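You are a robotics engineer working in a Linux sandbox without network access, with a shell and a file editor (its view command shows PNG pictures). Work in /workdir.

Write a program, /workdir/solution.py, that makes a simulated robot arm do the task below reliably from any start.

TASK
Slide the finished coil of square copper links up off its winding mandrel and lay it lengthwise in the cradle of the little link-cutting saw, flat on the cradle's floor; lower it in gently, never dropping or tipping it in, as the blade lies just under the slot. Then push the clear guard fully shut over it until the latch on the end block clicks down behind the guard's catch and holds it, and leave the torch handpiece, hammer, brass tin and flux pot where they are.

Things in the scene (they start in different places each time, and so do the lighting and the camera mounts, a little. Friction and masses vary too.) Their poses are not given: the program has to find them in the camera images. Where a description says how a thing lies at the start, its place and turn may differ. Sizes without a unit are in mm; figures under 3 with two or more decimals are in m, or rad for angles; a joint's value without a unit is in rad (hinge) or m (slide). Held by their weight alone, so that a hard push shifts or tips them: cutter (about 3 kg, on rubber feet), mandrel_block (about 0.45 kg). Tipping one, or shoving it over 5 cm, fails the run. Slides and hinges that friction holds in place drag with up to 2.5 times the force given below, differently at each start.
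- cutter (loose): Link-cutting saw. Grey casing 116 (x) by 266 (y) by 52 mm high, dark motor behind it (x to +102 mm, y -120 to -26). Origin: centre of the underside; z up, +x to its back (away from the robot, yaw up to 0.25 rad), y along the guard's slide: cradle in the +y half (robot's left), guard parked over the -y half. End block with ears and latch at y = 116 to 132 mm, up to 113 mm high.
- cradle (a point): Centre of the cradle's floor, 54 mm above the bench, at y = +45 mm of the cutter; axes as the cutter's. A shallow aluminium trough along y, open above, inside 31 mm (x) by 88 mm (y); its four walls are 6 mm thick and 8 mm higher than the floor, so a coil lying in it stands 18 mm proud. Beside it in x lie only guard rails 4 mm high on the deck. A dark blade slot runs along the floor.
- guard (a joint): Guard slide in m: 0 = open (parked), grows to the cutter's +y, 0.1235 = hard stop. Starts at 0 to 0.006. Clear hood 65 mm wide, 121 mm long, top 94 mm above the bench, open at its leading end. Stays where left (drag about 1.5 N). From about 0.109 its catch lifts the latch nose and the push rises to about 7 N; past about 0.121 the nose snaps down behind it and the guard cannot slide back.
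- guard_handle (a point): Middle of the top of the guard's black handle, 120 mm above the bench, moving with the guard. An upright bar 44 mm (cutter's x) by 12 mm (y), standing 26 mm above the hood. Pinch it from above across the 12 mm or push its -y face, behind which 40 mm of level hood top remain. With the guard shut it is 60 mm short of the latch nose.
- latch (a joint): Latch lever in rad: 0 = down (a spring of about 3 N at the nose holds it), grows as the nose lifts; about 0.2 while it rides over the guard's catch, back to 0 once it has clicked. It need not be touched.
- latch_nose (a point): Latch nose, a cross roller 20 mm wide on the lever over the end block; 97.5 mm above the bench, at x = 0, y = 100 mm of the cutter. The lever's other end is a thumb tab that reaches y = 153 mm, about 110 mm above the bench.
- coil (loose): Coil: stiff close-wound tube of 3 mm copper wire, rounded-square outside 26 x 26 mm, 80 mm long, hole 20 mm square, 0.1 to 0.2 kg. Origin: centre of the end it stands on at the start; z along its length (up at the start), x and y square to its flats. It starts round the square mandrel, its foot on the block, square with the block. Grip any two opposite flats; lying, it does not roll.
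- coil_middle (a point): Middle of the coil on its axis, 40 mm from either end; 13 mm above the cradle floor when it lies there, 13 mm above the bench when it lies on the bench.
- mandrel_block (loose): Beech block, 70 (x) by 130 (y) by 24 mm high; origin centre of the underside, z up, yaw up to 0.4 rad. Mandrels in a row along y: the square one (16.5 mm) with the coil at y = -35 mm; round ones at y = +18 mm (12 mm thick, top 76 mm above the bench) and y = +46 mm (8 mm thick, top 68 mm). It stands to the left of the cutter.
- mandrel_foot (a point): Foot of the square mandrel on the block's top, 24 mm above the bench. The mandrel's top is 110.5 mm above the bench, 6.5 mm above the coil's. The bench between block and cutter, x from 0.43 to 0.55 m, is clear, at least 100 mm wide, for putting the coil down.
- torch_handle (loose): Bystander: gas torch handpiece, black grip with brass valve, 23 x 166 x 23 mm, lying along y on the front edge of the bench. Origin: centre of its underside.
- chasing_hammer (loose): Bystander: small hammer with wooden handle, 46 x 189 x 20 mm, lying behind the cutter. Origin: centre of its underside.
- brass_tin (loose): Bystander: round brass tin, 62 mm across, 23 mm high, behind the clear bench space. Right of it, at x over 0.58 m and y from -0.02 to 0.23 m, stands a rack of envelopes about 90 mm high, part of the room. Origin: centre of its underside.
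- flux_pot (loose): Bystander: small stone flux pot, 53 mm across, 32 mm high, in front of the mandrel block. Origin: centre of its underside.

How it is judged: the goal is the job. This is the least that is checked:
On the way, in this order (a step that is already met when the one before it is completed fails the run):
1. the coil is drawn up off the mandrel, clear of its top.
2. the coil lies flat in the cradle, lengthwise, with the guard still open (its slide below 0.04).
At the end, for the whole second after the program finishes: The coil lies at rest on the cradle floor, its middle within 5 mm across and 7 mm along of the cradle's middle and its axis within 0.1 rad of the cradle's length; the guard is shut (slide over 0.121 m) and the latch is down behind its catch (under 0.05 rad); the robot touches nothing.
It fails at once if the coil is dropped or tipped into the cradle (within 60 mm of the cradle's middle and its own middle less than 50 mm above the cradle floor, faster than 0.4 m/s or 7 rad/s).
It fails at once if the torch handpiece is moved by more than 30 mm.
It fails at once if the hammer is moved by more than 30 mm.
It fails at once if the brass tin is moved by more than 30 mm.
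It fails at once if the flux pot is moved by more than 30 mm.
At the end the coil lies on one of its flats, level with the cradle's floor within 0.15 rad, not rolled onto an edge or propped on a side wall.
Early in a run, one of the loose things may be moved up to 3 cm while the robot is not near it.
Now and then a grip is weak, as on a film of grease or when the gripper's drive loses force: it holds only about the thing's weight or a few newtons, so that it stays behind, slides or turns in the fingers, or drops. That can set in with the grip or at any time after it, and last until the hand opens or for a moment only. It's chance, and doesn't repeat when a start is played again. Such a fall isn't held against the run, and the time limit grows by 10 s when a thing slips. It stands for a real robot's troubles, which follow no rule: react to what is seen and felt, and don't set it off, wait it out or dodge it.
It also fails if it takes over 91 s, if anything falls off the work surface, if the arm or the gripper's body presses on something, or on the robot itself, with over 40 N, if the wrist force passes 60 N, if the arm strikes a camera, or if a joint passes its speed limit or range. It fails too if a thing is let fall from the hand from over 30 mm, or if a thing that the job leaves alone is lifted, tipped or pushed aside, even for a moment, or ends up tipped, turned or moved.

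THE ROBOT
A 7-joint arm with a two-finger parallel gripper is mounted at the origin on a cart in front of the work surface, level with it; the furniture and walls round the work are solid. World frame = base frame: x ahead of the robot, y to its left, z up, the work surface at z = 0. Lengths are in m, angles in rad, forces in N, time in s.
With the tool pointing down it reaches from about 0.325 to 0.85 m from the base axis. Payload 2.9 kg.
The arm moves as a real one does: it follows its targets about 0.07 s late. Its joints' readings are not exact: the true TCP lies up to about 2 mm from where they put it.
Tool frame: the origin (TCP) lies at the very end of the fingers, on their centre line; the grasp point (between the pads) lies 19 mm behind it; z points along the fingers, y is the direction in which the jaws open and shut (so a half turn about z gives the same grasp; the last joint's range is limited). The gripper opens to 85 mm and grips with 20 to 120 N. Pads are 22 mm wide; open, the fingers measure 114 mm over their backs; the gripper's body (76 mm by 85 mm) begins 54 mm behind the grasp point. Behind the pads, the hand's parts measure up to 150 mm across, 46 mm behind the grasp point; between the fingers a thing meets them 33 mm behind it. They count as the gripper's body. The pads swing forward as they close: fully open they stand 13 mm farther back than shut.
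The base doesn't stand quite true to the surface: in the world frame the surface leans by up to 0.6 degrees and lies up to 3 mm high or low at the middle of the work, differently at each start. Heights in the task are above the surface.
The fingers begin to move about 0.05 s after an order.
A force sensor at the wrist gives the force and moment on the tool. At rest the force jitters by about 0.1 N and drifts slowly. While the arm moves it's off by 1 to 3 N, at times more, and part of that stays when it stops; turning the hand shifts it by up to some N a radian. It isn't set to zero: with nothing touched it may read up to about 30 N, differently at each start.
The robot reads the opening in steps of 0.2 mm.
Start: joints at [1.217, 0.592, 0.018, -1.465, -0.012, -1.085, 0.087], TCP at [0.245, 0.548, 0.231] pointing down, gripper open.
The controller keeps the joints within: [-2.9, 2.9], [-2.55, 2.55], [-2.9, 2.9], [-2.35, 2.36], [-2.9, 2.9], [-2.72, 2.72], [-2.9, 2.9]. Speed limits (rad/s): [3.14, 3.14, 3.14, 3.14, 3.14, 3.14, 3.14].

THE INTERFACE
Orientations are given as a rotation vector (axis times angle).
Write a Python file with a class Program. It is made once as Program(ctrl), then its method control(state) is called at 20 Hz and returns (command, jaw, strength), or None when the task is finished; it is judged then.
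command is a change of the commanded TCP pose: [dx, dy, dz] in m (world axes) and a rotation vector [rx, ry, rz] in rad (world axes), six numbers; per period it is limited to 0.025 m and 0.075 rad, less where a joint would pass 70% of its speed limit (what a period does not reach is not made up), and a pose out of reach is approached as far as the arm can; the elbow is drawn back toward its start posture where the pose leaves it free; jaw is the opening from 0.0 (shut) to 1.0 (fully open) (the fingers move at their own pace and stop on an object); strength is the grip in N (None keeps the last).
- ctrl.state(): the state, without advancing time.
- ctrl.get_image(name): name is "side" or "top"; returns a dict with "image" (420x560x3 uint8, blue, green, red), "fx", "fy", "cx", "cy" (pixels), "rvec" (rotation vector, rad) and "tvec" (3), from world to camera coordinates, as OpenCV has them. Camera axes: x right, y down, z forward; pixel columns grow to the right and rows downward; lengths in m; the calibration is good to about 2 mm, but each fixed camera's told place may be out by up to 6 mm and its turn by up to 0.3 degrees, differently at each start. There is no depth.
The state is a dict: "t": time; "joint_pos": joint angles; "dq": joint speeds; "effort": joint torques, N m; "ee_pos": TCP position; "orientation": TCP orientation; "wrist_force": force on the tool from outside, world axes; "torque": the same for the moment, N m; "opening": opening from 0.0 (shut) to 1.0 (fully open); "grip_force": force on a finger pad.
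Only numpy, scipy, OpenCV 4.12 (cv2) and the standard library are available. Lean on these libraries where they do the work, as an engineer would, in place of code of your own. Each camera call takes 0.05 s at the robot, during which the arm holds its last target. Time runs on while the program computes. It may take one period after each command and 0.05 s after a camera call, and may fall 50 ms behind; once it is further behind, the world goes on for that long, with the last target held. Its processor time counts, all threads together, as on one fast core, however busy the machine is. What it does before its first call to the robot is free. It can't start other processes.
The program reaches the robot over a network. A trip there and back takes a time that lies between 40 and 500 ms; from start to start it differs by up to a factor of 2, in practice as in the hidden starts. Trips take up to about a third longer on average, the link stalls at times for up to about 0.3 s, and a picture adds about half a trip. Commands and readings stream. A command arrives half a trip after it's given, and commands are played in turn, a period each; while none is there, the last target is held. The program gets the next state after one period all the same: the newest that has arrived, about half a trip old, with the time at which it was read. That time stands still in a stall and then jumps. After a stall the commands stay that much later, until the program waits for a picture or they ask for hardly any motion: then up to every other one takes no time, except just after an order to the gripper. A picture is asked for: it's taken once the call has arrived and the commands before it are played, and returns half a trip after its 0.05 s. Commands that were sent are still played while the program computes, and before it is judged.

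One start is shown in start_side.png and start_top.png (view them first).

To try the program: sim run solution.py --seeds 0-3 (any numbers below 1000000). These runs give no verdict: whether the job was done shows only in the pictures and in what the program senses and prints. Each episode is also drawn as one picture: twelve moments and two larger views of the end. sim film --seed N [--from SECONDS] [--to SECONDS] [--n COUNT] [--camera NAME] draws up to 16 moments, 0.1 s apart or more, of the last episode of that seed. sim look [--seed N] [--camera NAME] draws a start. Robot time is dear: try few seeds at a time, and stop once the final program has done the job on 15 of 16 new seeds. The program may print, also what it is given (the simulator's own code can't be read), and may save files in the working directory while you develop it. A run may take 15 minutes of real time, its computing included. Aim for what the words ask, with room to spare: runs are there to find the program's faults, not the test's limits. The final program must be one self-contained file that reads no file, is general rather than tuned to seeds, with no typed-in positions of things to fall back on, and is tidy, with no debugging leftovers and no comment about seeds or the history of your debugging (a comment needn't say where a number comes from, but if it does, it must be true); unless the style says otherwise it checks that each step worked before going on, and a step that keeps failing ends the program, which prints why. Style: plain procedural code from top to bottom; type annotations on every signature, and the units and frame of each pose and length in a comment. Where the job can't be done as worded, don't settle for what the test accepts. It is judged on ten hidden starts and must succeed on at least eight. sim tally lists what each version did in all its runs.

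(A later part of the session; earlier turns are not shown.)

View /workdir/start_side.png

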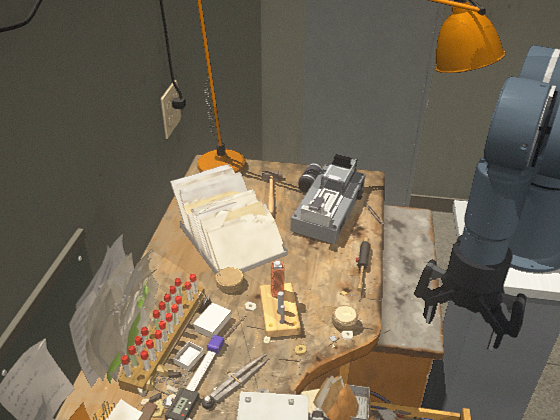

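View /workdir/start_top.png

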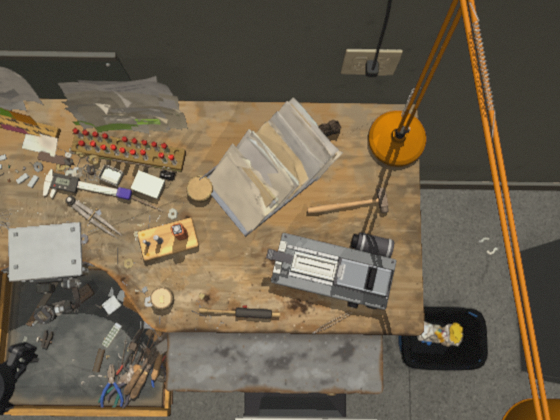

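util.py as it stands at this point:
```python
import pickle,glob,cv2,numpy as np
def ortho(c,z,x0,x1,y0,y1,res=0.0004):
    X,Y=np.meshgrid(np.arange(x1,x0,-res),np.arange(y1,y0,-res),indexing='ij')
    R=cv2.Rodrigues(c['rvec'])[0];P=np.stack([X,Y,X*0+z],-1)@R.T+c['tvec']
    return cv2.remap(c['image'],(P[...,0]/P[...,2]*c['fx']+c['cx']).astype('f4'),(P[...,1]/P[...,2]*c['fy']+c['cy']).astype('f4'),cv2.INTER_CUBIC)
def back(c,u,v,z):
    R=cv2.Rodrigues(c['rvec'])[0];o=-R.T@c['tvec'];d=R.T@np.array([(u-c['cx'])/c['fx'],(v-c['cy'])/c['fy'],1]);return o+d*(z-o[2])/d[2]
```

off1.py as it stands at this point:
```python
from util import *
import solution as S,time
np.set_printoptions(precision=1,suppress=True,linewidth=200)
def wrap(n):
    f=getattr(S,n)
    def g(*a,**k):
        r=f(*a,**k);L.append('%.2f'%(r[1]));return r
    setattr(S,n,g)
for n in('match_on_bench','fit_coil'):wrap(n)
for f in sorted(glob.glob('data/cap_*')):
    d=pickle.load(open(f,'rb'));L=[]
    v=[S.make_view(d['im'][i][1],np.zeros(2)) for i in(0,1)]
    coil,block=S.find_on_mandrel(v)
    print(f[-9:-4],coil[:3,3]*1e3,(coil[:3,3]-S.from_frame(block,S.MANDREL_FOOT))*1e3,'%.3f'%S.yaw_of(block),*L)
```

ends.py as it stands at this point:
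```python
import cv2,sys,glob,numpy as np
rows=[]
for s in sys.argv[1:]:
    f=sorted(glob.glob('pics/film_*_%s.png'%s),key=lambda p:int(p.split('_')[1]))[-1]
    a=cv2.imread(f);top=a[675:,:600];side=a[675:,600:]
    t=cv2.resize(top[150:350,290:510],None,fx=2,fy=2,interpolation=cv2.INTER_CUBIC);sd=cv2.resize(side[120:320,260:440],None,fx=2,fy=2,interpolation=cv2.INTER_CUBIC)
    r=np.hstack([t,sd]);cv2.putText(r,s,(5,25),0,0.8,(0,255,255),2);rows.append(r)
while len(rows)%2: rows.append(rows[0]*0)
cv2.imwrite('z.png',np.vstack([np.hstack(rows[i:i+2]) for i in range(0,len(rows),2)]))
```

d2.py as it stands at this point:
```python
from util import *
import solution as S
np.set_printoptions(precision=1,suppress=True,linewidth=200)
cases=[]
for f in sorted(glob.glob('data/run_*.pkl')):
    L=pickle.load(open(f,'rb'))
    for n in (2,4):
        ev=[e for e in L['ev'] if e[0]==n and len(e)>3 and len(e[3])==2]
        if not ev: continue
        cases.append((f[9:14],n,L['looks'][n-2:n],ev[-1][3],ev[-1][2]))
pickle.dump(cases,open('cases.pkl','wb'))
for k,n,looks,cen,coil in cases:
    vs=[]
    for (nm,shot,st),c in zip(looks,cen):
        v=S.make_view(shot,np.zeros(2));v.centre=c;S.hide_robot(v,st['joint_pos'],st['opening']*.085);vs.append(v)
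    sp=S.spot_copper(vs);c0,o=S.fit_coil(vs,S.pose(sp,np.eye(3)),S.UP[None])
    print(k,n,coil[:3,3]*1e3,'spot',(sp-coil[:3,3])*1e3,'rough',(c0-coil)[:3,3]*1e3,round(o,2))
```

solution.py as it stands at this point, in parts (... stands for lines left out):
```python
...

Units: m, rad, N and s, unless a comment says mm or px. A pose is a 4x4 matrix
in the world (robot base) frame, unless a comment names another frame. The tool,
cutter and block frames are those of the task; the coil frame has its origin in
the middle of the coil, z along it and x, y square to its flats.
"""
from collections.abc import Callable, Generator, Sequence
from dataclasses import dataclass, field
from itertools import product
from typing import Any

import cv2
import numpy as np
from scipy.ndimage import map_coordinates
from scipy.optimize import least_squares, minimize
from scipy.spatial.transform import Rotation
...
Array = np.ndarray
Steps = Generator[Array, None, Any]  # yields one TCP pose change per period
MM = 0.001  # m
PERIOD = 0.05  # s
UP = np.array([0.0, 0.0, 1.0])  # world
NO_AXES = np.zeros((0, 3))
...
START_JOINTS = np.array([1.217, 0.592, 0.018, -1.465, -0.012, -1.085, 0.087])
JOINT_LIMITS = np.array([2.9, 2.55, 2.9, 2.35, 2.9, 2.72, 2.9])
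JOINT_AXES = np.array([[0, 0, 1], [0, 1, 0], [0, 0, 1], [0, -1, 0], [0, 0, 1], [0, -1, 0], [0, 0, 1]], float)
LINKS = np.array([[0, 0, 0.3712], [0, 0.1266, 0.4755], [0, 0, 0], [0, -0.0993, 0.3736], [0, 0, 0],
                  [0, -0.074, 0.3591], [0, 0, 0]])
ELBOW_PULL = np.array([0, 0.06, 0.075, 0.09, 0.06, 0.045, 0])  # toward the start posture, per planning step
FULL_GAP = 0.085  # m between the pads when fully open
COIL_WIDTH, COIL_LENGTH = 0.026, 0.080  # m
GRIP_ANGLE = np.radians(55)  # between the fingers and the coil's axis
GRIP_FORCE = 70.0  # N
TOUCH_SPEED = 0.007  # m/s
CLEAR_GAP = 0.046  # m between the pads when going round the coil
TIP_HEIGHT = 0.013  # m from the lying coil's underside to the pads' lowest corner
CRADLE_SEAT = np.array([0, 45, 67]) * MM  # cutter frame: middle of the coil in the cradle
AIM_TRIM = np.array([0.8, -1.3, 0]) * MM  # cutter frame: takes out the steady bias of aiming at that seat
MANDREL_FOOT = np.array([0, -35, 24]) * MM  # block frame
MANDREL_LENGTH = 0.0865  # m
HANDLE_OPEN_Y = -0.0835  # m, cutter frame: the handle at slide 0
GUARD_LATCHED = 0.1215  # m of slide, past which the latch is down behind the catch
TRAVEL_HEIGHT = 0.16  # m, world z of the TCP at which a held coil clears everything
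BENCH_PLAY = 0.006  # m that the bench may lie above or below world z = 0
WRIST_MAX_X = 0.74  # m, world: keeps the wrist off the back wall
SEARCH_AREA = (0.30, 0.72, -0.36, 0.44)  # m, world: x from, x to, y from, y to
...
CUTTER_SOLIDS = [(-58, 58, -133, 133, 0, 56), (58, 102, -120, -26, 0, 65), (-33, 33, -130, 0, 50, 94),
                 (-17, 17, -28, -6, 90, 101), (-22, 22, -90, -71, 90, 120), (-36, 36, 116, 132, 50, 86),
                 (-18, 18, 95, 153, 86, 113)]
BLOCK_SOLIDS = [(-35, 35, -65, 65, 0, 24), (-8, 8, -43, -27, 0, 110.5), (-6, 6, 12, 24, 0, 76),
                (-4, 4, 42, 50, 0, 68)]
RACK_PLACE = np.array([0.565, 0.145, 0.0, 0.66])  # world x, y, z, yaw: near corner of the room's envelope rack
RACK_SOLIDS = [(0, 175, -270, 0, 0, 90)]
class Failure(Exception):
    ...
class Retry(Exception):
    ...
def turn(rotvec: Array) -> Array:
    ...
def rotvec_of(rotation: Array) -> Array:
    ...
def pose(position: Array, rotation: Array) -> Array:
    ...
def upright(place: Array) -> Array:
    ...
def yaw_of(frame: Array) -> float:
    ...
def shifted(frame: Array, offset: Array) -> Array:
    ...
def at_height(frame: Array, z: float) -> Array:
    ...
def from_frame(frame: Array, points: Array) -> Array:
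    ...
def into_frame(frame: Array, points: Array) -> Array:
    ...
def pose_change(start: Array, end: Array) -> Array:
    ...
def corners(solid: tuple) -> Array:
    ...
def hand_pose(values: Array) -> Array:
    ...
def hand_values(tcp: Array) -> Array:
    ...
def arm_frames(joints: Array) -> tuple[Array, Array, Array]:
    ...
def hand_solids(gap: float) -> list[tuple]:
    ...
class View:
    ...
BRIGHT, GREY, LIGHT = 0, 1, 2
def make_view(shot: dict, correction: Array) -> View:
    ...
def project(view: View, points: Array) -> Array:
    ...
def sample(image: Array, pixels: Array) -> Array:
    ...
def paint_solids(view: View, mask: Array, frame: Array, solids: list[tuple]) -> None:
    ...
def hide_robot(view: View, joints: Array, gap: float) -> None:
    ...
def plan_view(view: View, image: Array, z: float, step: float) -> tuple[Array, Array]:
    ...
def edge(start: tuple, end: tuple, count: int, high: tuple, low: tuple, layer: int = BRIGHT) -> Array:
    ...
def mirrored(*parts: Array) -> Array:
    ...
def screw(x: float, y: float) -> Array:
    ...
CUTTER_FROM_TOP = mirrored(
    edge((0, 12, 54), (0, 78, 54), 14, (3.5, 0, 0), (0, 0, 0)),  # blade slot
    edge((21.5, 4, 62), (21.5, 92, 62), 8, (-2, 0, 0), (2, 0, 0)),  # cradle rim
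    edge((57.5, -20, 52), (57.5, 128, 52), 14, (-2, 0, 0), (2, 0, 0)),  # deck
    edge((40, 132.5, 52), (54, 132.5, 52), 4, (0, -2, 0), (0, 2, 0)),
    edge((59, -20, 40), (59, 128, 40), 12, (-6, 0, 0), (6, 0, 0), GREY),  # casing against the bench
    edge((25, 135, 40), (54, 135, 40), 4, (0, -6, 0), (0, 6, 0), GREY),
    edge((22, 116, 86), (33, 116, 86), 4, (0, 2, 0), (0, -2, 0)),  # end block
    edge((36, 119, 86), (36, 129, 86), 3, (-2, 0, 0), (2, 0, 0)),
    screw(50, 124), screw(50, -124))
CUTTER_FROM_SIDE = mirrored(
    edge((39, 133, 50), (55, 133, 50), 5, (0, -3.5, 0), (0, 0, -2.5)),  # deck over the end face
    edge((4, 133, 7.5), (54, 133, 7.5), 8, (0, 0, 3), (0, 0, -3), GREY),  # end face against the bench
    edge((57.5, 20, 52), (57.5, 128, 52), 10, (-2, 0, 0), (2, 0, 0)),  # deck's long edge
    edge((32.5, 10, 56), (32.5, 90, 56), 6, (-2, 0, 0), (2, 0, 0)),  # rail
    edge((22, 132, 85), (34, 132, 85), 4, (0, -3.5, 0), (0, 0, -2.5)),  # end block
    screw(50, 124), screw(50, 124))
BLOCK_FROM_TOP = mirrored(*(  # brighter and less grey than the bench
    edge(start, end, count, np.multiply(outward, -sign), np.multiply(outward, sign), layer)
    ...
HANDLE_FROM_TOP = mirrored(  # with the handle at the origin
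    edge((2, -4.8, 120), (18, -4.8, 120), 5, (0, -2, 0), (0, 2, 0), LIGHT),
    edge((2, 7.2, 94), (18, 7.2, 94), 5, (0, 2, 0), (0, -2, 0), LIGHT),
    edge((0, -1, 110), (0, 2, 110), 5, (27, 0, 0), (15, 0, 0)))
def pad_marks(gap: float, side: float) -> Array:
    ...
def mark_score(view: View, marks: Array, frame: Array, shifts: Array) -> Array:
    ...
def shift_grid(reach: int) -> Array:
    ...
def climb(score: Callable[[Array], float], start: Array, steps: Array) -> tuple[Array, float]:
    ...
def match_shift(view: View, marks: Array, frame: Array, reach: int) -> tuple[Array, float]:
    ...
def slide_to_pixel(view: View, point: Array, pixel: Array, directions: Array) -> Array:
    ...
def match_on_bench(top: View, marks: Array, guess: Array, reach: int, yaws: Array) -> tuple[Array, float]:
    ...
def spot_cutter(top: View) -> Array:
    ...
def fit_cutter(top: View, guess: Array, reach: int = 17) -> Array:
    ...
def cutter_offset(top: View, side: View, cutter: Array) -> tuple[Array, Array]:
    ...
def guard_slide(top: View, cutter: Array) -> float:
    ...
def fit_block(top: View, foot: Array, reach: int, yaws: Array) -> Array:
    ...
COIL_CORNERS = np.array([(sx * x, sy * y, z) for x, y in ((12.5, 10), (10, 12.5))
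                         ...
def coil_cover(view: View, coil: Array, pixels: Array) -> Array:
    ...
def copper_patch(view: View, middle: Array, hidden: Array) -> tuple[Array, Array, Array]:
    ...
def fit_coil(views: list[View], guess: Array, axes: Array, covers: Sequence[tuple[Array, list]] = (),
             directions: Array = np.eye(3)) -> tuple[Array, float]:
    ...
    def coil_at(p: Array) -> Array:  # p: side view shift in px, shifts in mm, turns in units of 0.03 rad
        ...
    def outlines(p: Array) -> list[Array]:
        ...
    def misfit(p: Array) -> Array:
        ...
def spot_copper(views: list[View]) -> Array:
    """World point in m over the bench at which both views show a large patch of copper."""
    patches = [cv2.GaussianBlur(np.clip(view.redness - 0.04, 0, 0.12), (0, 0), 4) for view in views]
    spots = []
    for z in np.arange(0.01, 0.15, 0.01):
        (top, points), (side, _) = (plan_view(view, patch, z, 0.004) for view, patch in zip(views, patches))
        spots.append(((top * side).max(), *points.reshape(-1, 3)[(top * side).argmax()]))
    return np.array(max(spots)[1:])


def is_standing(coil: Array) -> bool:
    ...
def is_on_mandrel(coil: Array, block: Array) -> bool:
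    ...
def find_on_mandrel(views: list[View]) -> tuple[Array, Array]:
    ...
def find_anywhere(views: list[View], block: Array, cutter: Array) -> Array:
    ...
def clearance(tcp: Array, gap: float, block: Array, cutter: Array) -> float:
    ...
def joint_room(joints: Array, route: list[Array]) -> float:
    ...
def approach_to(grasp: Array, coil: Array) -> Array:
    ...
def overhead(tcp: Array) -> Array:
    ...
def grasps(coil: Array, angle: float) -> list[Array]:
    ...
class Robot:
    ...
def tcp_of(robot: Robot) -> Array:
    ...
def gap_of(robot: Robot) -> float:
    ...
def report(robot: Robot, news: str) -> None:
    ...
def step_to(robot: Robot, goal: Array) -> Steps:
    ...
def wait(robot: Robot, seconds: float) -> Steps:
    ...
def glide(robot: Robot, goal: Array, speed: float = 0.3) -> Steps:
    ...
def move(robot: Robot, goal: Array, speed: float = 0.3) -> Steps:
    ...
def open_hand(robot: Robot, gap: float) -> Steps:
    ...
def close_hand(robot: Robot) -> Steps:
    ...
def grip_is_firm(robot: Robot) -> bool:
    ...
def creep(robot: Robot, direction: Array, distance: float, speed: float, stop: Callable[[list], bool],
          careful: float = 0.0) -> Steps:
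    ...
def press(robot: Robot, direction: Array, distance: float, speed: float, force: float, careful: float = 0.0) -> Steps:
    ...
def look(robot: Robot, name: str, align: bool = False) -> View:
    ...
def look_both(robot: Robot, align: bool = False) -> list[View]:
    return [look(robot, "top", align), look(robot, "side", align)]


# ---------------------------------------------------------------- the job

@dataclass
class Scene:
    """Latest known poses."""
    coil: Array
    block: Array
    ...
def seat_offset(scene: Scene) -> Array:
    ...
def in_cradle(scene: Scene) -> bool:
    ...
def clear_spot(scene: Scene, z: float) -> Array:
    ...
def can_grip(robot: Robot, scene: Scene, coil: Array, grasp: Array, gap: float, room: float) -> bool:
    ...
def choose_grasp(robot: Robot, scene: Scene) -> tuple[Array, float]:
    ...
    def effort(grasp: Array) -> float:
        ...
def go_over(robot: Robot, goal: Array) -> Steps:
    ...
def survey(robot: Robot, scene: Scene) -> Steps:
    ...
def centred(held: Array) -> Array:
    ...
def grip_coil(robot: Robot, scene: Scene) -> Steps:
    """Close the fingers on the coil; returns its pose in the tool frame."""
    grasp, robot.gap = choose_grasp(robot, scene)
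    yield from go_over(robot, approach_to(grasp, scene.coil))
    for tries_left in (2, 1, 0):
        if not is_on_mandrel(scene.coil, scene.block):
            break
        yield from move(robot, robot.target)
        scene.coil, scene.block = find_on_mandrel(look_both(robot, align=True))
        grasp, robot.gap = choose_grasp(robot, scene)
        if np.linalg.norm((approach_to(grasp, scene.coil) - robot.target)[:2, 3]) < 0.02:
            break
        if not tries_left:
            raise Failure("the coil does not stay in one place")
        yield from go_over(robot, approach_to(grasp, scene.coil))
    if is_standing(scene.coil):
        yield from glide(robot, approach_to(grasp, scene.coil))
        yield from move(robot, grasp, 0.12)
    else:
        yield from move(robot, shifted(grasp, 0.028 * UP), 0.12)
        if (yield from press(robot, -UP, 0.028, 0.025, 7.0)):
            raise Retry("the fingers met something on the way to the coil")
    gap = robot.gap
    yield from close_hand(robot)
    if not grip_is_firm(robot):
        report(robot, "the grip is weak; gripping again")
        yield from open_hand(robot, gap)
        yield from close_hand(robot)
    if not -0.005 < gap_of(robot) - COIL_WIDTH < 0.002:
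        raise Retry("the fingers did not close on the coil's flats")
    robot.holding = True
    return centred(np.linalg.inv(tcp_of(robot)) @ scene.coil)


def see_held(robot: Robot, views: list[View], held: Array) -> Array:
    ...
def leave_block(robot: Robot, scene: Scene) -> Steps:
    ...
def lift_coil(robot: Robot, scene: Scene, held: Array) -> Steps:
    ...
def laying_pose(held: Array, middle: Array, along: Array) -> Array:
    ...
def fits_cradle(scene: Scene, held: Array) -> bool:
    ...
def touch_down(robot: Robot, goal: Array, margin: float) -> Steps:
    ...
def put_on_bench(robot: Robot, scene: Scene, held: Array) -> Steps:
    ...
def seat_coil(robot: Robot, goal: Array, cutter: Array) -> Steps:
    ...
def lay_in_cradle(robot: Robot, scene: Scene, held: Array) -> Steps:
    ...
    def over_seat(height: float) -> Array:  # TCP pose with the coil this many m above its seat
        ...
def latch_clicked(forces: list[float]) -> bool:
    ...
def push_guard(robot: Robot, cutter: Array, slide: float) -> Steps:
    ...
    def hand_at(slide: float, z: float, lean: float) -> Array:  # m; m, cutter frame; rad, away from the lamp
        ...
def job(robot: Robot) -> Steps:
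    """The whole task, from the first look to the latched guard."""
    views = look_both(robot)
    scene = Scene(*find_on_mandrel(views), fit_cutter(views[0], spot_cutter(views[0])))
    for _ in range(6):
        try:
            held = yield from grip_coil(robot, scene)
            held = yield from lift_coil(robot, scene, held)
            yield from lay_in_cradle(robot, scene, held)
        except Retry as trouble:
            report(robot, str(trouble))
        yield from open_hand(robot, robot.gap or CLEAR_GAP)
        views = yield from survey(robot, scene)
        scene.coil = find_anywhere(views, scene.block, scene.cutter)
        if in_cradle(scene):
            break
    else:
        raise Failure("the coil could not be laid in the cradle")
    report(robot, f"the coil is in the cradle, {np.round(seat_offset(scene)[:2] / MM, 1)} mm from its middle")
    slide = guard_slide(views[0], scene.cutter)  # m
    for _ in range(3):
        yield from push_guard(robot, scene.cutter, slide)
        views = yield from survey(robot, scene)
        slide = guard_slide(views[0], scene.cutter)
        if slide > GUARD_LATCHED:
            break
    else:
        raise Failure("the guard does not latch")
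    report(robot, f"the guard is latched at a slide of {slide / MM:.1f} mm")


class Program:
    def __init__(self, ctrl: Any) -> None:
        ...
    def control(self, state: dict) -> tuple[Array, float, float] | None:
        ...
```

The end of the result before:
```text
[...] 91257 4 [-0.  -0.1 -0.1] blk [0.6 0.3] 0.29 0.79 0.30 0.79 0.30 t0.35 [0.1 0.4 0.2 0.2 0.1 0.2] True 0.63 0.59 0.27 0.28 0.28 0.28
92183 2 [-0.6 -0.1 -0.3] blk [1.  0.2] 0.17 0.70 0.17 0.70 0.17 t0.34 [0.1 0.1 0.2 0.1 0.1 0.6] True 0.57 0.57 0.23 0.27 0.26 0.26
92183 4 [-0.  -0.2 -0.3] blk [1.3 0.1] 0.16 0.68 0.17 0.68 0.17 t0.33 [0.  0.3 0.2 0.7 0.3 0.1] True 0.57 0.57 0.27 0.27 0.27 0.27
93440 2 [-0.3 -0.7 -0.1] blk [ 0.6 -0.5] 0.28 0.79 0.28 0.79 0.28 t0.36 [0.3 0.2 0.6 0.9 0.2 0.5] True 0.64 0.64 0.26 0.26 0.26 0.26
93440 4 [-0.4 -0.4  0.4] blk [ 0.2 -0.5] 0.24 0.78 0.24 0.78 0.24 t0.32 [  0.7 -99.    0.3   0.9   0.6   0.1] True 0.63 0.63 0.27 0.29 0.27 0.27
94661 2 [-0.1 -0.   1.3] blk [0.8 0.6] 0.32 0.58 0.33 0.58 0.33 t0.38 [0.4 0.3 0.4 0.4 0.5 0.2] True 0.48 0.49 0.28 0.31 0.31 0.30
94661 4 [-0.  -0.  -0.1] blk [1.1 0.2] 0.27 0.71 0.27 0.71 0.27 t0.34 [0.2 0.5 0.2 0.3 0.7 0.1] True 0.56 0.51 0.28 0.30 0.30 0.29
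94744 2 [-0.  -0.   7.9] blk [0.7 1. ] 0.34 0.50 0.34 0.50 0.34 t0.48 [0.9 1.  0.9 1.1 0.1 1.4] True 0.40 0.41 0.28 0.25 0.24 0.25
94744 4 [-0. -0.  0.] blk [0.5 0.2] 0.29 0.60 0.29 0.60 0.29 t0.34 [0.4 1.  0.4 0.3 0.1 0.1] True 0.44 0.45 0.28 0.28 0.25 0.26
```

```bash
cd /workdir && cat > d4.py <<'E'
from util import *
import solution as S,time
np.set_printoptions(precision=2,suppress=True,linewidth=200)
cases=pickle.load(open('cases.pkl','rb'));rng=np.random.default_rng(1)
def views(M,looks,cen,p):
    vs=[];G.clear()
    for (nm,shot,st),c in zip(looks,cen):
        shot=dict(shot)
        if p:
            g=rng.uniform(.7,1.25)*rng.uniform(.94,1.06,3);G.append(g)
            shot['image']=np.clip(shot['image']*g+rng.normal(0,2,shot['image'].shape),0,255).astype('u1')
        v=M.make_view(shot,np.zeros(2));v.centre=c;M.hide_robot(v,st['joint_pos'],st['opening']*.085);vs.append(v)
    return vs
G=[];bad=0;N=0
for k,n,looks,cen,coil in cases:
    c,b=S.find_on_mandrel(views(S,looks,cen,0))
    for i in range(12):
        vs=views(S,looks,cen,1);N+=1
        try: e=np.linalg.norm((S.find_on_mandrel(vs)[0]-c)[:2,3])*1e3
        except S.Failure as f: e=str(f)
        if isinstance(e,str) or e>2.5: bad+=1;print(k,n,e,(S.spot_copper(vs)-c[:3,3])*1e3,*G)
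print(bad,N)
E
OMP_NUM_THREADS=1 python d4.py
```

```text
60893 4 the mandrel block is not to be seen [ 101.97 -501.86  -54.33] [0.78 0.71 0.78] [0.75 0.68 0.75]
92183 2 the mandrel block is not to be seen [-37.78 145.45 -54.79] [0.77 0.75 0.78] [0.91 0.82 0.86]
2 360
```

```bash
cd /workdir && python - <<'E'
exec(open('ed.py').read())
rep('''    patches = [cv2.GaussianBlur(np.clip(view.redness - 0.04, 0, 0.12), (0, 0), 4) for view in views]
''','''    grounds = [np.maximum(cv2.blur(view.redness, (61, 61)), 0) for view in views]  # takes out a tint of the light
    patches = [cv2.GaussianBlur(np.clip(view.redness - ground - 0.025, 0, 0.12), (0, 0), 4)
               for view, ground in zip(views, grounds)]
''')
save()
E
cat > d5.py <<'E'
from util import *
import solution as S,sol_v12 as O
np.set_printoptions(precision=2,suppress=True,linewidth=200)
rng=np.random.default_rng(1);res={'S':[],'O':[]}
for f in sorted(glob.glob('data/run_*.pkl')):
    L=pickle.load(open(f,'rb'));last={e[0]:e for e in L['ev'] if len(e)>3 and len(e[3])==2}
    for n,e in last.items():
        looks=L['looks'][n-2:n]
        if looks[0][2]['grip_force']>5 or f[9:14]=='24457' and n==4: continue
        row={'S':[],'O':[]}
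        for i in range(13):
            shots=[]
            for nm,shot,st in looks:
                shot=dict(shot)
                if i: shot['image']=np.clip(shot['image']*rng.uniform(.7,1.25)*rng.uniform(.92,1.08,3)+rng.normal(0,2,shot['image'].shape),0,255).astype('u1')
                shots.append(shot)
            vs=[S.make_view(s,np.zeros(2)) for s in shots]
            for v,c in zip(vs,e[3]): v.centre=c
            for key,M in (('S',S),('O',O)): row[key].append(np.linalg.norm((M.spot_copper(vs)-e[2][:3,3])[:2])*1e3)
        print(f[9:14],n,(e[2][:3,3]*1e3).round(),'new %.0f %d old %.0f %d'%(row['S'][0],sum(np.array(row['S'])>35),row['O'][0],sum(np.array(row['O'])>35)))
        for key in res: res[key]+=row[key]
print({k:(sum(np.array(v)>35),len(v)) for k,v in res.items()})
E
OMP_NUM_THREADS=1 python d5.py
```

```text
01725 2 [561. 310.  58.] new 6 0 old 6 0
01725 4 [555. 306.  65.] new 7 0 old 7 0
01725 12 [482. -55.  62.] new 9 0 old 9 0
03639 2 [612. 265.  65.] new 9 0 old 9 0
03639 4 [609. 265.  62.] new 7 0 old 7 0
03639 6 [610. 268.  62.] new 5 0 old 5 0
03639 8 [609. 268.  62.] new 4 0 old 4 0
03639 13 [487. 130.  12.] new 11 0 old 11 0
03639 18 [504. -90.  65.] new 15 0 old 15 0
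24457 2 [582. 263.  76.] new 9 0 old 7 1
60893 2 [590. 309.  64.] new 2 0 old 6 0
60893 4 [590. 310.  64.] new 3 0 old 3 0
60893 12 [503. -51.  66.] new 9 0 old 9 1
63567 2 [548. 272.  67.] new 4 0 old 4 0
63567 4 [549. 266.  58.] new 3 0 old 3 0
63567 9 [524. 136.  10.] new 4 0 old 4 0
63567 14 [432. -31.  67.] new 22 0 old 22 0
68186 2 [524. 331.  66.] new 7 0 old 7 0
68186 4 [524. 332.  65.] new 6 0 old 6 0
68186 12 [443.  -8.  65.] new 5 0 old 5 0
79503 2 [548. 276.  57.] new 6 1 old 6 2
79503 4 [548. 275.  63.] new 5 0 old 5 1
79503 8 [488. 145.  15.] new 10 0 old 1 0
79503 13 [484. -82.  65.] new 7 0 old 7 0
80341 2 [534. 286.  62.] new 10 0 old 10 0
80341 4 [543. 291.  64.] new 7 0 old 4 0
80341 12 [433. -31.  65.] new 14 0 old 14 0
89250 2 [581. 272.  71.] new 4 0 old 4 1
89250 4 [584. 276.  60.] new 6 0 old 6 1
89250 12 [472. -13.  64.] new 20 0 old 20 2
89736 2 [548. 306.  73.] new 2 0 old 2 0
89736 4 [555. 300.  60.] new 5 0 old 5 1
89736 12 [494.  -5.  67.] new 7 0 old 7 0
91257 2 [527. 274.  62.] new 2 0 old 2 1
91257 4 [529. 278.  59.] new 2 0 old 6 0
91257 12 [486. -51.  61.] new 11 0 old 11 0
92183 2 [486. 283.  65.] new 7 0 old 7 2
92183 4 [487. 283.  62.] new 7 0 old 7 4
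92183 12 [449. -46.  64.] new 8 0 old 6 0
93440 2 [578. 276.  63.] new 4 0 old 4 1
93440 4 [584. 276.  63.] new 6 0 old 6 0
93440 12 [543. -46.  69.] new 10 0 old 10 2
94661 2 [581. 254.  57.] new 8 0 old 8 0
94661 4 [576. 253.  64.] new 5 0 old 5 0
94661 11 [484. 139.  19.] new 7 0 old 7 1
94661 16 [ 453. -105.   66.] new 20 0 old 20 0
94744 2 [550. 266.  50.] new 8 0 old 8 0
94744 4 [541. 262.  59.] new 3 0 old 3 1
94744 11 [467. -67.  67.] new 14 0 old 14 0
{'S': (np.int64(1), 637), 'O': (np.int64(22), 637)}
```

```bash
cd /workdir && python - <<'E'
exec(open('ed.py').read())
rep('''    return [look(robot, "top", align), look(robot, "side", align)]
''','''    return [look(robot, "top", align), look(robot, "side", align)]


def look_at_mandrel(robot: Robot, align: bool = False) -> tuple[Array, Array]:
    """Poses of the coil on its mandrel and of the block, from up to three pairs of fresh pictures."""
    for _ in range(2):
        with suppress(Failure):
            return find_on_mandrel(look_both(robot, align))
    return find_on_mandrel(look_both(robot, align))
''')
rep('''from dataclasses import''','''from contextlib import suppress
from dataclasses import''')
rep("scene.coil, scene.block = find_on_mandrel(look_both(robot, align=True))","scene.coil, scene.block = look_at_mandrel(robot, align=True)")
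rep('''    views = look_both(robot)
    scene = Scene(*find_on_mandrel(views), fit_cutter(views[0], spot_cutter(views[0])))
''','''    top = look(robot, "top")
    scene = Scene(*look_at_mandrel(robot), fit_cutter(top, spot_cutter(top)))
''')
save()
E
OMP_NUM_THREADS=1 python d4.py; OMP_NUM_THREADS=1 python off1.py; awk 'length>120{print FILENAME":"NR}' solution.py; sim run solution.py --seeds 105
```

```text
0 360
58808 [548.3 305.8  70. ] [ 0.2  0.2 40. ] -0.070 0.39 0.79 0.38 0.79 0.38
64098 [581.  254.4  58. ] [ 0.8  0.6 40. ] -0.144 0.32 0.58 0.33 0.58 0.33
01725 [560.7 309.9  58.1] [ 1.  0. 40.] -0.355 0.36 0.79 0.36 0.79 0.36
03639 [611.9 264.7  65. ] [ 1.1  0.6 40. ] 0.368 0.33 0.80 0.32 0.80 0.32
60893 [589.4 309.1  63.7] [ 0.2  0.7 40. ] -0.132 0.28 0.70 0.28 0.70 0.28
63567 [547.8 271.7  67.1] [-0.2  0.7 40. ] -0.171 0.30 0.78 0.29 0.78 0.29
68186 [524.3 330.4  65.6] [ 0.9  0.4 40. ] 0.257 0.35 0.77 0.35 0.77 0.35
79503 [547.6 275.7  58.5] [ 1.4  0.7 40. ] 0.269 0.29 0.77 0.29 0.77 0.29
80341 [534.  286.1  62.2] [ 0.9  0.9 40. ] -0.243 0.38 0.76 0.38 0.76 0.38
89250 [580.4 272.   70. ] [ 0.7 -0.7 40. ] -0.103 0.21 0.75 0.21 0.75 0.21
91257 [527.4 273.5  62. ] [ 0.4  0.7 40. ] -0.223 0.32 0.79 0.32 0.79 0.32
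92183 [485.8 282.6  64.8] [ 1.   0.2 40. ] -0.371 0.17 0.70 0.17 0.70 0.17
93440 [577.6 275.   63.3] [ 0.6 -0.5 40. ] 0.204 0.28 0.79 0.28 0.79 0.28
94744 [549.9 266.   58. ] [ 0.7  1.  40. ] -0.104 0.34 0.50 0.34 0.50 0.34
seed 105: ran (40.53 s, 2.85 s of it while the program computed)
  peaks (forces smoothed over 0.04 s; joint_speed as a share of its limit): {'wrist_N': 12.37, 'joint_speed': 0.52}
  printed:
    11.4 s: the coil is off the mandrel
    26.4 s: the coil is in the cradle, [ 0.4 -0.3] mm from its middle
    38.9 s: the guard is latched at a slide of 122.5 mm
seed 105 drawn, picture: /workdir/pics/film_45_105.png
1 run
```

```bash
cd /workdir && sim run solution.py --seeds 200-203 && python ends.py 200 201 202 203
```

View /workdir/z.png

```text
seed 200: ran (39.92 s, 2.05 s of it while the program computed)
  peaks (forces smoothed over 0.04 s; joint_speed as a share of its limit): {'wrist_N': 12.48, 'joint_speed': 0.44}
  printed:
    10.7 s: the coil is off the mandrel
    25.7 s: the coil is in the cradle, [-1.   0.1] mm from its middle
    38.4 s: the guard is latched at a slide of 122.8 mm
seed 201: ran (42.18 s, 2.46 s of it while the program computed)
  peaks (forces smoothed over 0.04 s; joint_speed as a share of its limit): {'wrist_N': 14.84, 'joint_speed': 0.5}
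  printed:
    12.1 s: the coil is off the mandrel
    27.7 s: the coil is in the cradle, [-1.2  0. ] mm from its middle
    40.5 s: the guard is latched at a slide of 123.5 mm
seed 202: ran (39.65 s, 1.93 s of it while the program computed)
  peaks (forces smoothed over 0.04 s; joint_speed as a share of its limit): {'wrist_N': 13.39, 'joint_speed': 0.45}
  printed:
    10.5 s: the coil is off the mandrel
    25.2 s: the coil is in the cradle, [ 0.5 -0.9] mm from its middle
    38.0 s: the guard is latched at a slide of 124.0 mm
seed 203: ran (40.18 s, 1.93 s of it while the program computed)
  peaks (forces smoothed over 0.04 s; joint_speed as a share of its limit): {'wrist_N': 12.27, 'joint_speed': 0.46}
  printed:
    10.4 s: the coil is off the mandrel
    25.7 s: the coil is in the cradle, [ 0.3 -0.3] mm from its middle
    38.6 s: the guard is latched at a slide of 124.0 mm
seed 200 drawn, picture: /workdir/pics/film_49_200.png
seed 201 drawn, picture: /workdir/pics/film_49_201.png
seed 202 drawn, picture: /workdir/pics/film_49_202.png
seed 203 drawn, picture: /workdir/pics/film_49_203.png
4 run
```

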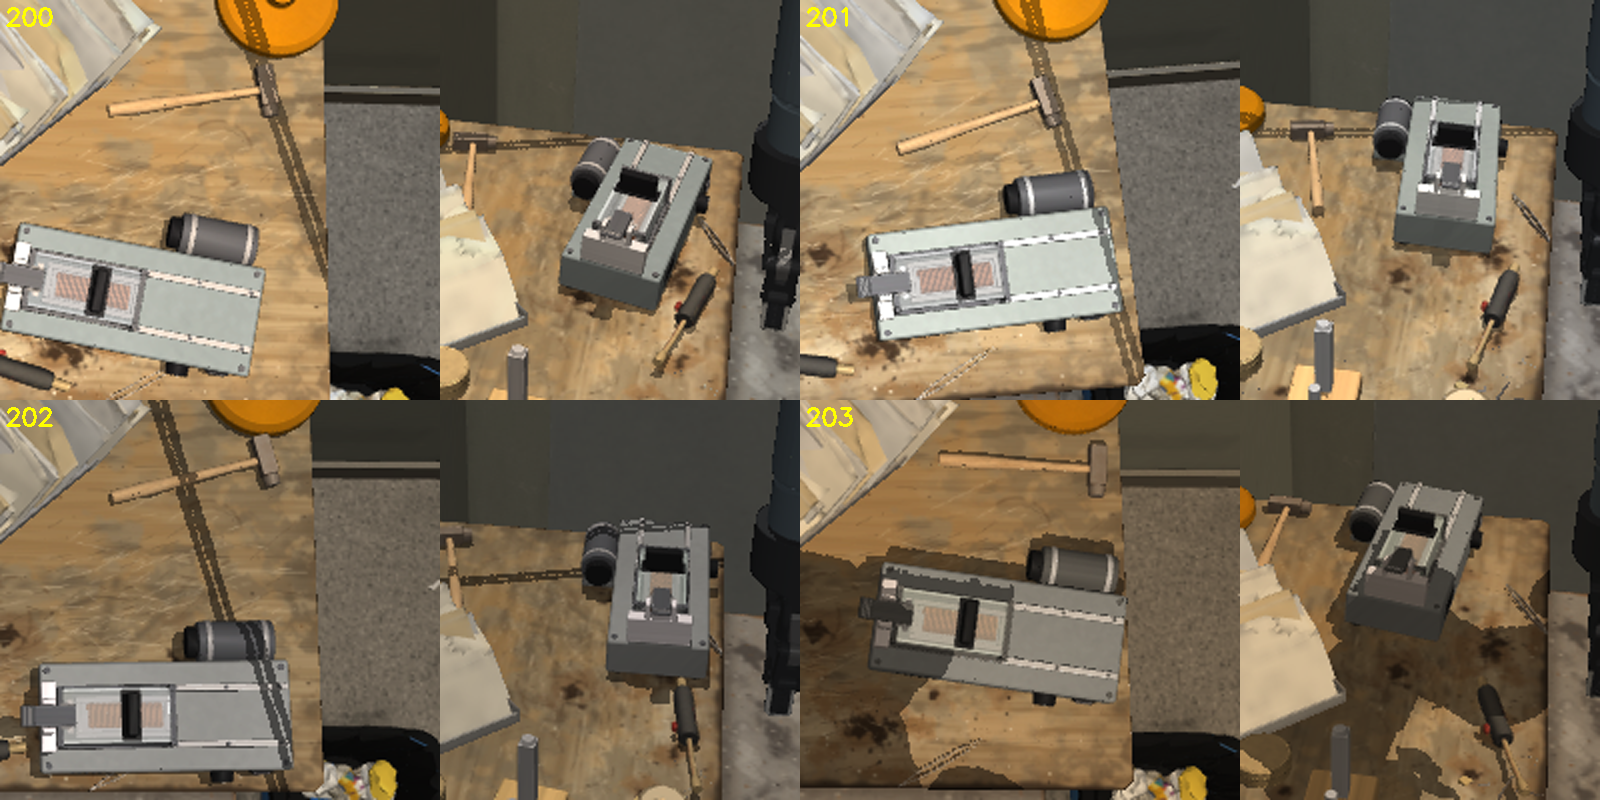

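```bash
cd /workdir && sim run solution.py --seeds 204-207 && python ends.py 204 205 206 207
```

View /workdir/z.png

```text
seed 204: ran (40.23 s, 2.31 s of it while the program computed)
  peaks (forces smoothed over 0.04 s; joint_speed as a share of its limit): {'wrist_N': 15.83, 'joint_speed': 0.43}
  printed:
    11.0 s: the coil is off the mandrel
    26.1 s: the coil is in the cradle, [-1.2  1.6] mm from its middle
    38.6 s: the guard is latched at a slide of 122.8 mm
seed 205: ran (41.35 s, 2.66 s of it while the program computed)
  peaks (forces smoothed over 0.04 s; joint_speed as a share of its limit): {'wrist_N': 15.52, 'joint_speed': 0.45}
  printed:
    11.2 s: the coil is off the mandrel
    26.5 s: the coil is in the cradle, [-0.5 -0.8] mm from its middle
    39.7 s: the guard is latched at a slide of 123.3 mm
seed 206: ran (42.22 s, 2.44 s of it while the program computed)
  peaks (forces smoothed over 0.04 s; joint_speed as a share of its limit): {'wrist_N': 13.79, 'joint_speed': 0.44}
  printed:
    11.5 s: the coil is off the mandrel
    27.5 s: the coil is in the cradle, [0.6 1. ] mm from its middle
    40.5 s: the guard is latched at a slide of 123.0 mm
seed 207: ran (39.57 s, 2.08 s of it while the program computed)
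  peaks (forces smoothed over 0.04 s; joint_speed as a share of its limit): {'wrist_N': 11.24, 'joint_speed': 0.44}
  printed:
    10.9 s: the coil is off the mandrel
    25.1 s: the coil is in the cradle, [ 0.7 -1.1] mm from its middle
    38.1 s: the guard is latched at a slide of 123.0 mm
seed 204 drawn, picture: /workdir/pics/film_53_204.png
seed 205 drawn, picture: /workdir/pics/film_53_205.png
seed 206 drawn, picture: /workdir/pics/film_53_206.png
seed 207 drawn, picture: /workdir/pics/film_53_207.png
4 run
```

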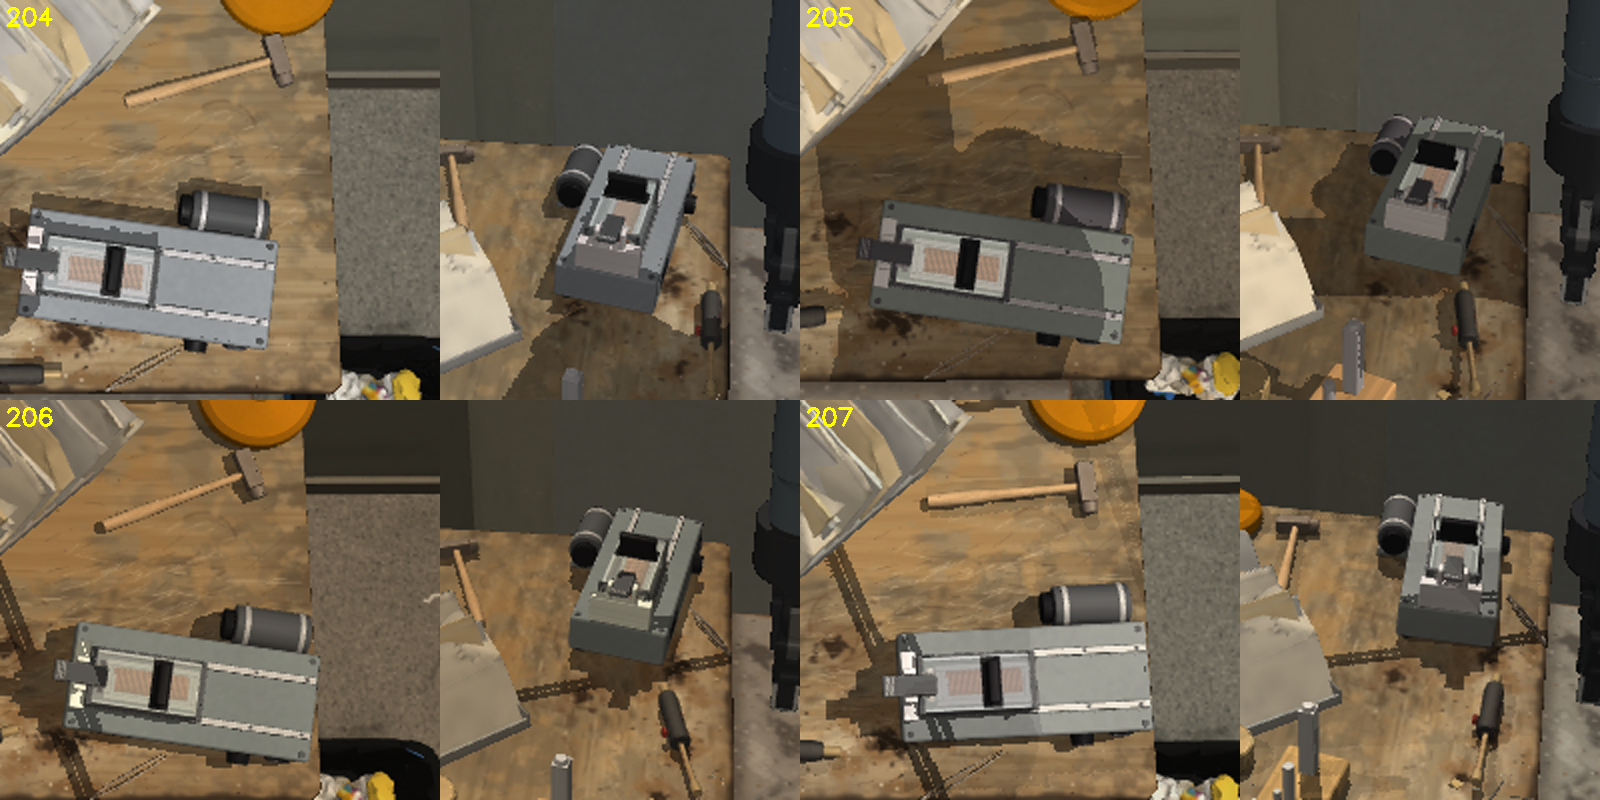

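```bash
cd /workdir && sim run solution.py --seeds 208-211 && python ends.py 208 209 210 211
```

View /workdir/z.png

```text
seed 208: ran (40.79 s, 2.14 s of it while the program computed)
  peaks (forces smoothed over 0.04 s; joint_speed as a share of its limit): {'wrist_N': 12.46, 'joint_speed': 0.46}
  printed:
    11.1 s: the coil is off the mandrel
    26.3 s: the coil is in the cradle, [-0.3 -0.2] mm from its middle
    39.2 s: the guard is latched at a slide of 123.3 mm
seed 209: ran (42.55 s, 2.59 s of it while the program computed)
  peaks (forces smoothed over 0.04 s; joint_speed as a share of its limit): {'wrist_N': 13.01, 'joint_speed': 0.52}
  printed:
    11.4 s: the coil is off the mandrel
    27.4 s: the coil is in the cradle, [-0.6  0.9] mm from its middle
    40.9 s: the guard is latched at a slide of 123.0 mm
seed 210: ran (40.05 s, 2.41 s of it while the program computed)
  peaks (forces smoothed over 0.04 s; joint_speed as a share of its limit): {'wrist_N': 12.0, 'joint_speed': 0.52}
  printed:
    10.8 s: the coil is off the mandrel
    25.6 s: the coil is in the cradle, [ 1.1 -0.1] mm from its middle
    38.4 s: the guard is latched at a slide of 122.8 mm
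seed 211: ran (42.21 s, 2.78 s of it while the program computed)
  peaks (forces smoothed over 0.04 s; joint_speed as a share of its limit): {'wrist_N': 12.62, 'joint_speed': 0.5}
  printed:
    11.5 s: the coil is off the mandrel
    26.8 s: the coil is in the cradle, [0.2 1.3] mm from its middle
    40.6 s: the guard is latched at a slide of 123.5 mm
seed 208 drawn, picture: /workdir/pics/film_57_208.png
seed 209 drawn, picture: /workdir/pics/film_57_209.png
seed 210 drawn, picture: /workdir/pics/film_57_210.png
seed 211 drawn, picture: /workdir/pics/film_57_211.png
4 run
```

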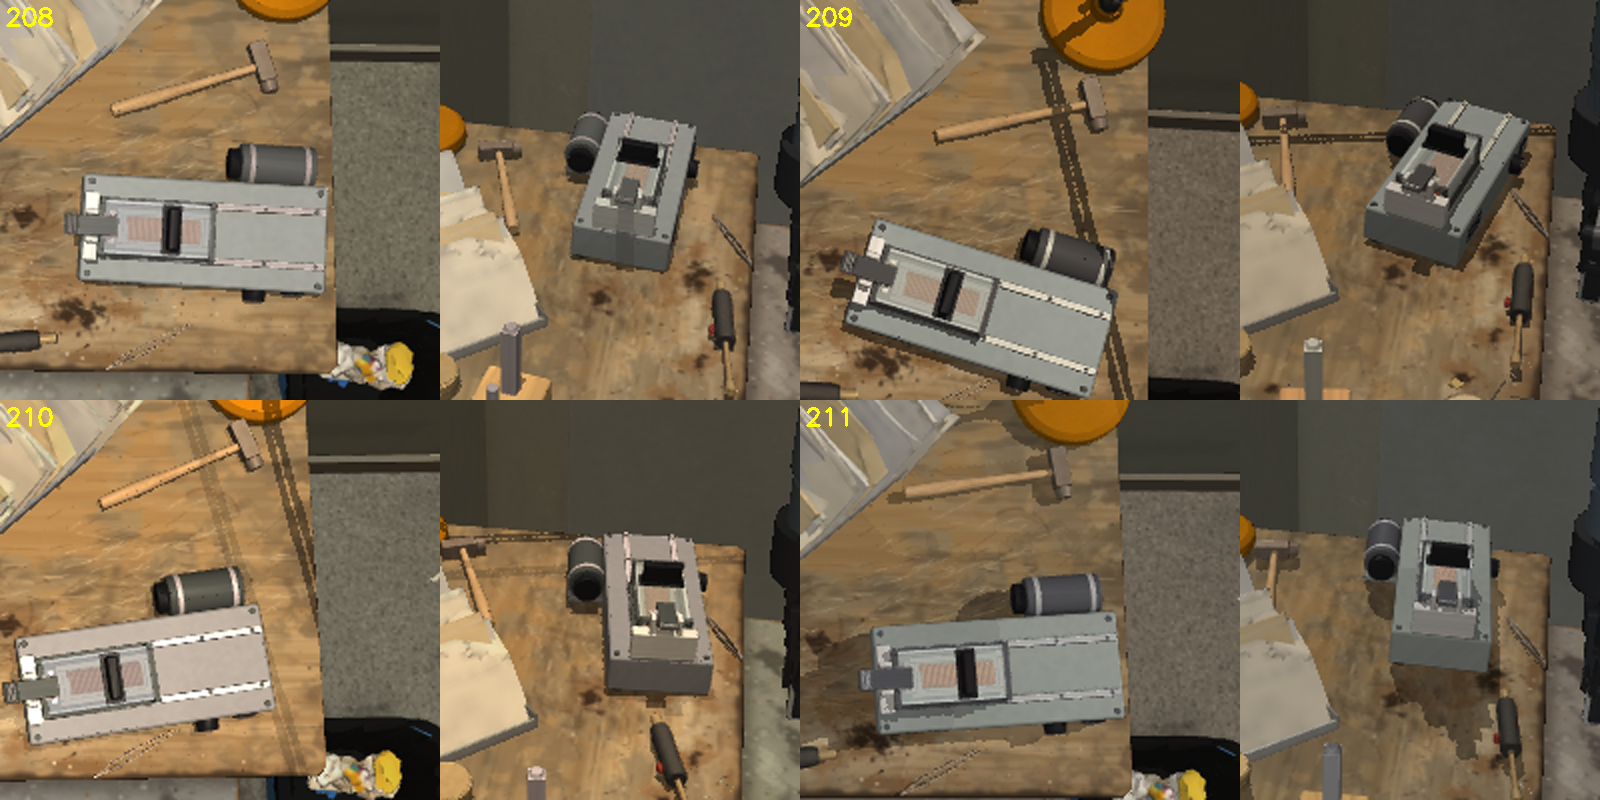

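```bash
cd /workdir && sim run solution.py --seeds 212-215 && python ends.py 212 213 214 215; sim tally | tail -6
```

View /workdir/z.png

```text
seed 212: ran (40.58 s, 2.92 s of it while the program computed)
  peaks (forces smoothed over 0.04 s; joint_speed as a share of its limit): {'wrist_N': 12.03, 'joint_speed': 0.53}
  printed:
    12.1 s: the coil is off the mandrel
    26.4 s: the coil is in the cradle, [-1.1 -1. ] mm from its middle
    39.0 s: the guard is latched at a slide of 123.8 mm
seed 213: ran (41.68 s, 2.27 s of it while the program computed)
  peaks (forces smoothed over 0.04 s; joint_speed as a share of its limit): {'wrist_N': 12.83, 'joint_speed': 0.48}
  printed:
    11.7 s: the coil is off the mandrel
    27.1 s: the coil is in the cradle, [0.4 1.2] mm from its middle
    40.0 s: the guard is latched at a slide of 123.5 mm
seed 214: ran (40.81 s, 2.2 s of it while the program computed)
  peaks (forces smoothed over 0.04 s; joint_speed as a share of its limit): {'wrist_N': 10.26, 'joint_speed': 0.42}
  printed:
    11.2 s: the coil is off the mandrel
    26.7 s: the coil is in the cradle, [-0.1 -0.9] mm from its middle
    39.2 s: the guard is latched at a slide of 122.3 mm
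seed 215: ran (42.34 s, 2.27 s of it while the program computed)
  peaks (forces smoothed over 0.04 s; joint_speed as a share of its limit): {'wrist_N': 13.99, 'joint_speed': 0.54}
  printed:
    10.8 s: the coil is off the mandrel
    26.2 s: the coil is in the cradle, [ 0.4 -1.3] mm from its middle
    40.6 s: the guard is latched at a slide of 124.3 mm
seed 212 drawn, picture: /workdir/pics/film_61_212.png
seed 213 drawn, picture: /workdir/pics/film_61_213.png
seed 214 drawn, picture: /workdir/pics/film_61_214.png
seed 215 drawn, picture: /workdir/pics/film_61_215.png
4 run
version 9, dev.py: 4 runs, on seeds 5-8; peak wrist force 16 N, highest fall 0 mm, largest shift of a thing to be left alone 0 mm
version 10, dev.py: 4 runs, on seeds 9,11-13; peak wrist force 28 N, highest fall 95 mm, largest shift of a thing to be left alone 0 mm
version 11, dev.py: 3 runs, on seeds 11-13; peak wrist force 18 N, highest fall 94 mm, largest shift of a thing to be left alone 0 mm
version 12, solution.py: 8 runs, on seeds 100-107; peak wrist force 16 N, highest fall 0 mm, largest shift of a thing to be left alone 0 mm
version 13, dev.py: 1 runs, on seeds 105; peak wrist force 1 N, highest fall 0 mm, largest shift of a thing to be left alone 0 mm
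version 14, solution.py as it stands: 17 runs, on seeds 105,200-215; peak wrist force 16 N, highest fall 1 mm, largest shift of a thing to be left alone 0 mm
```

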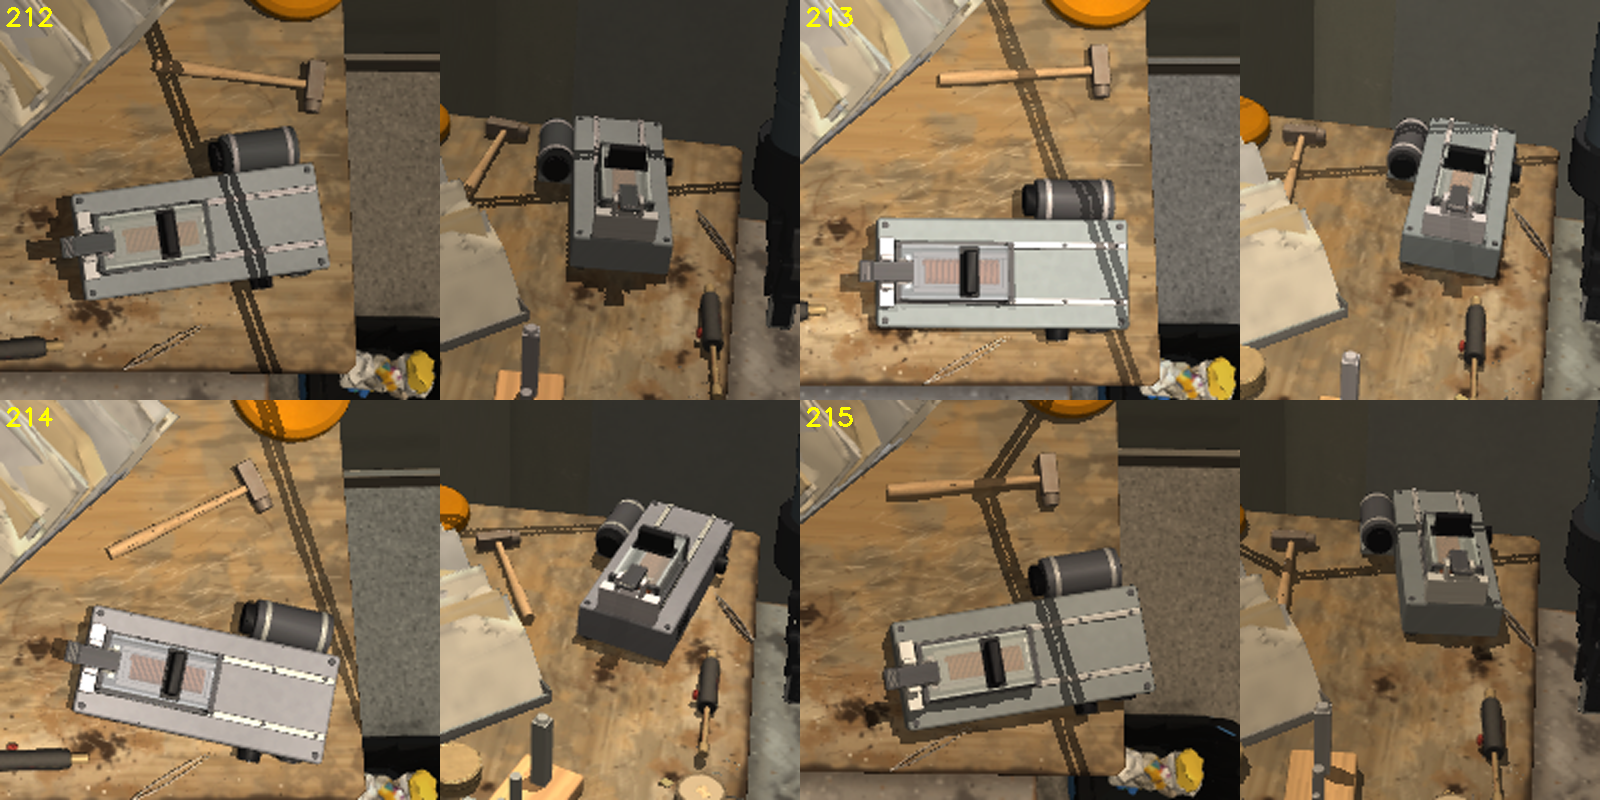

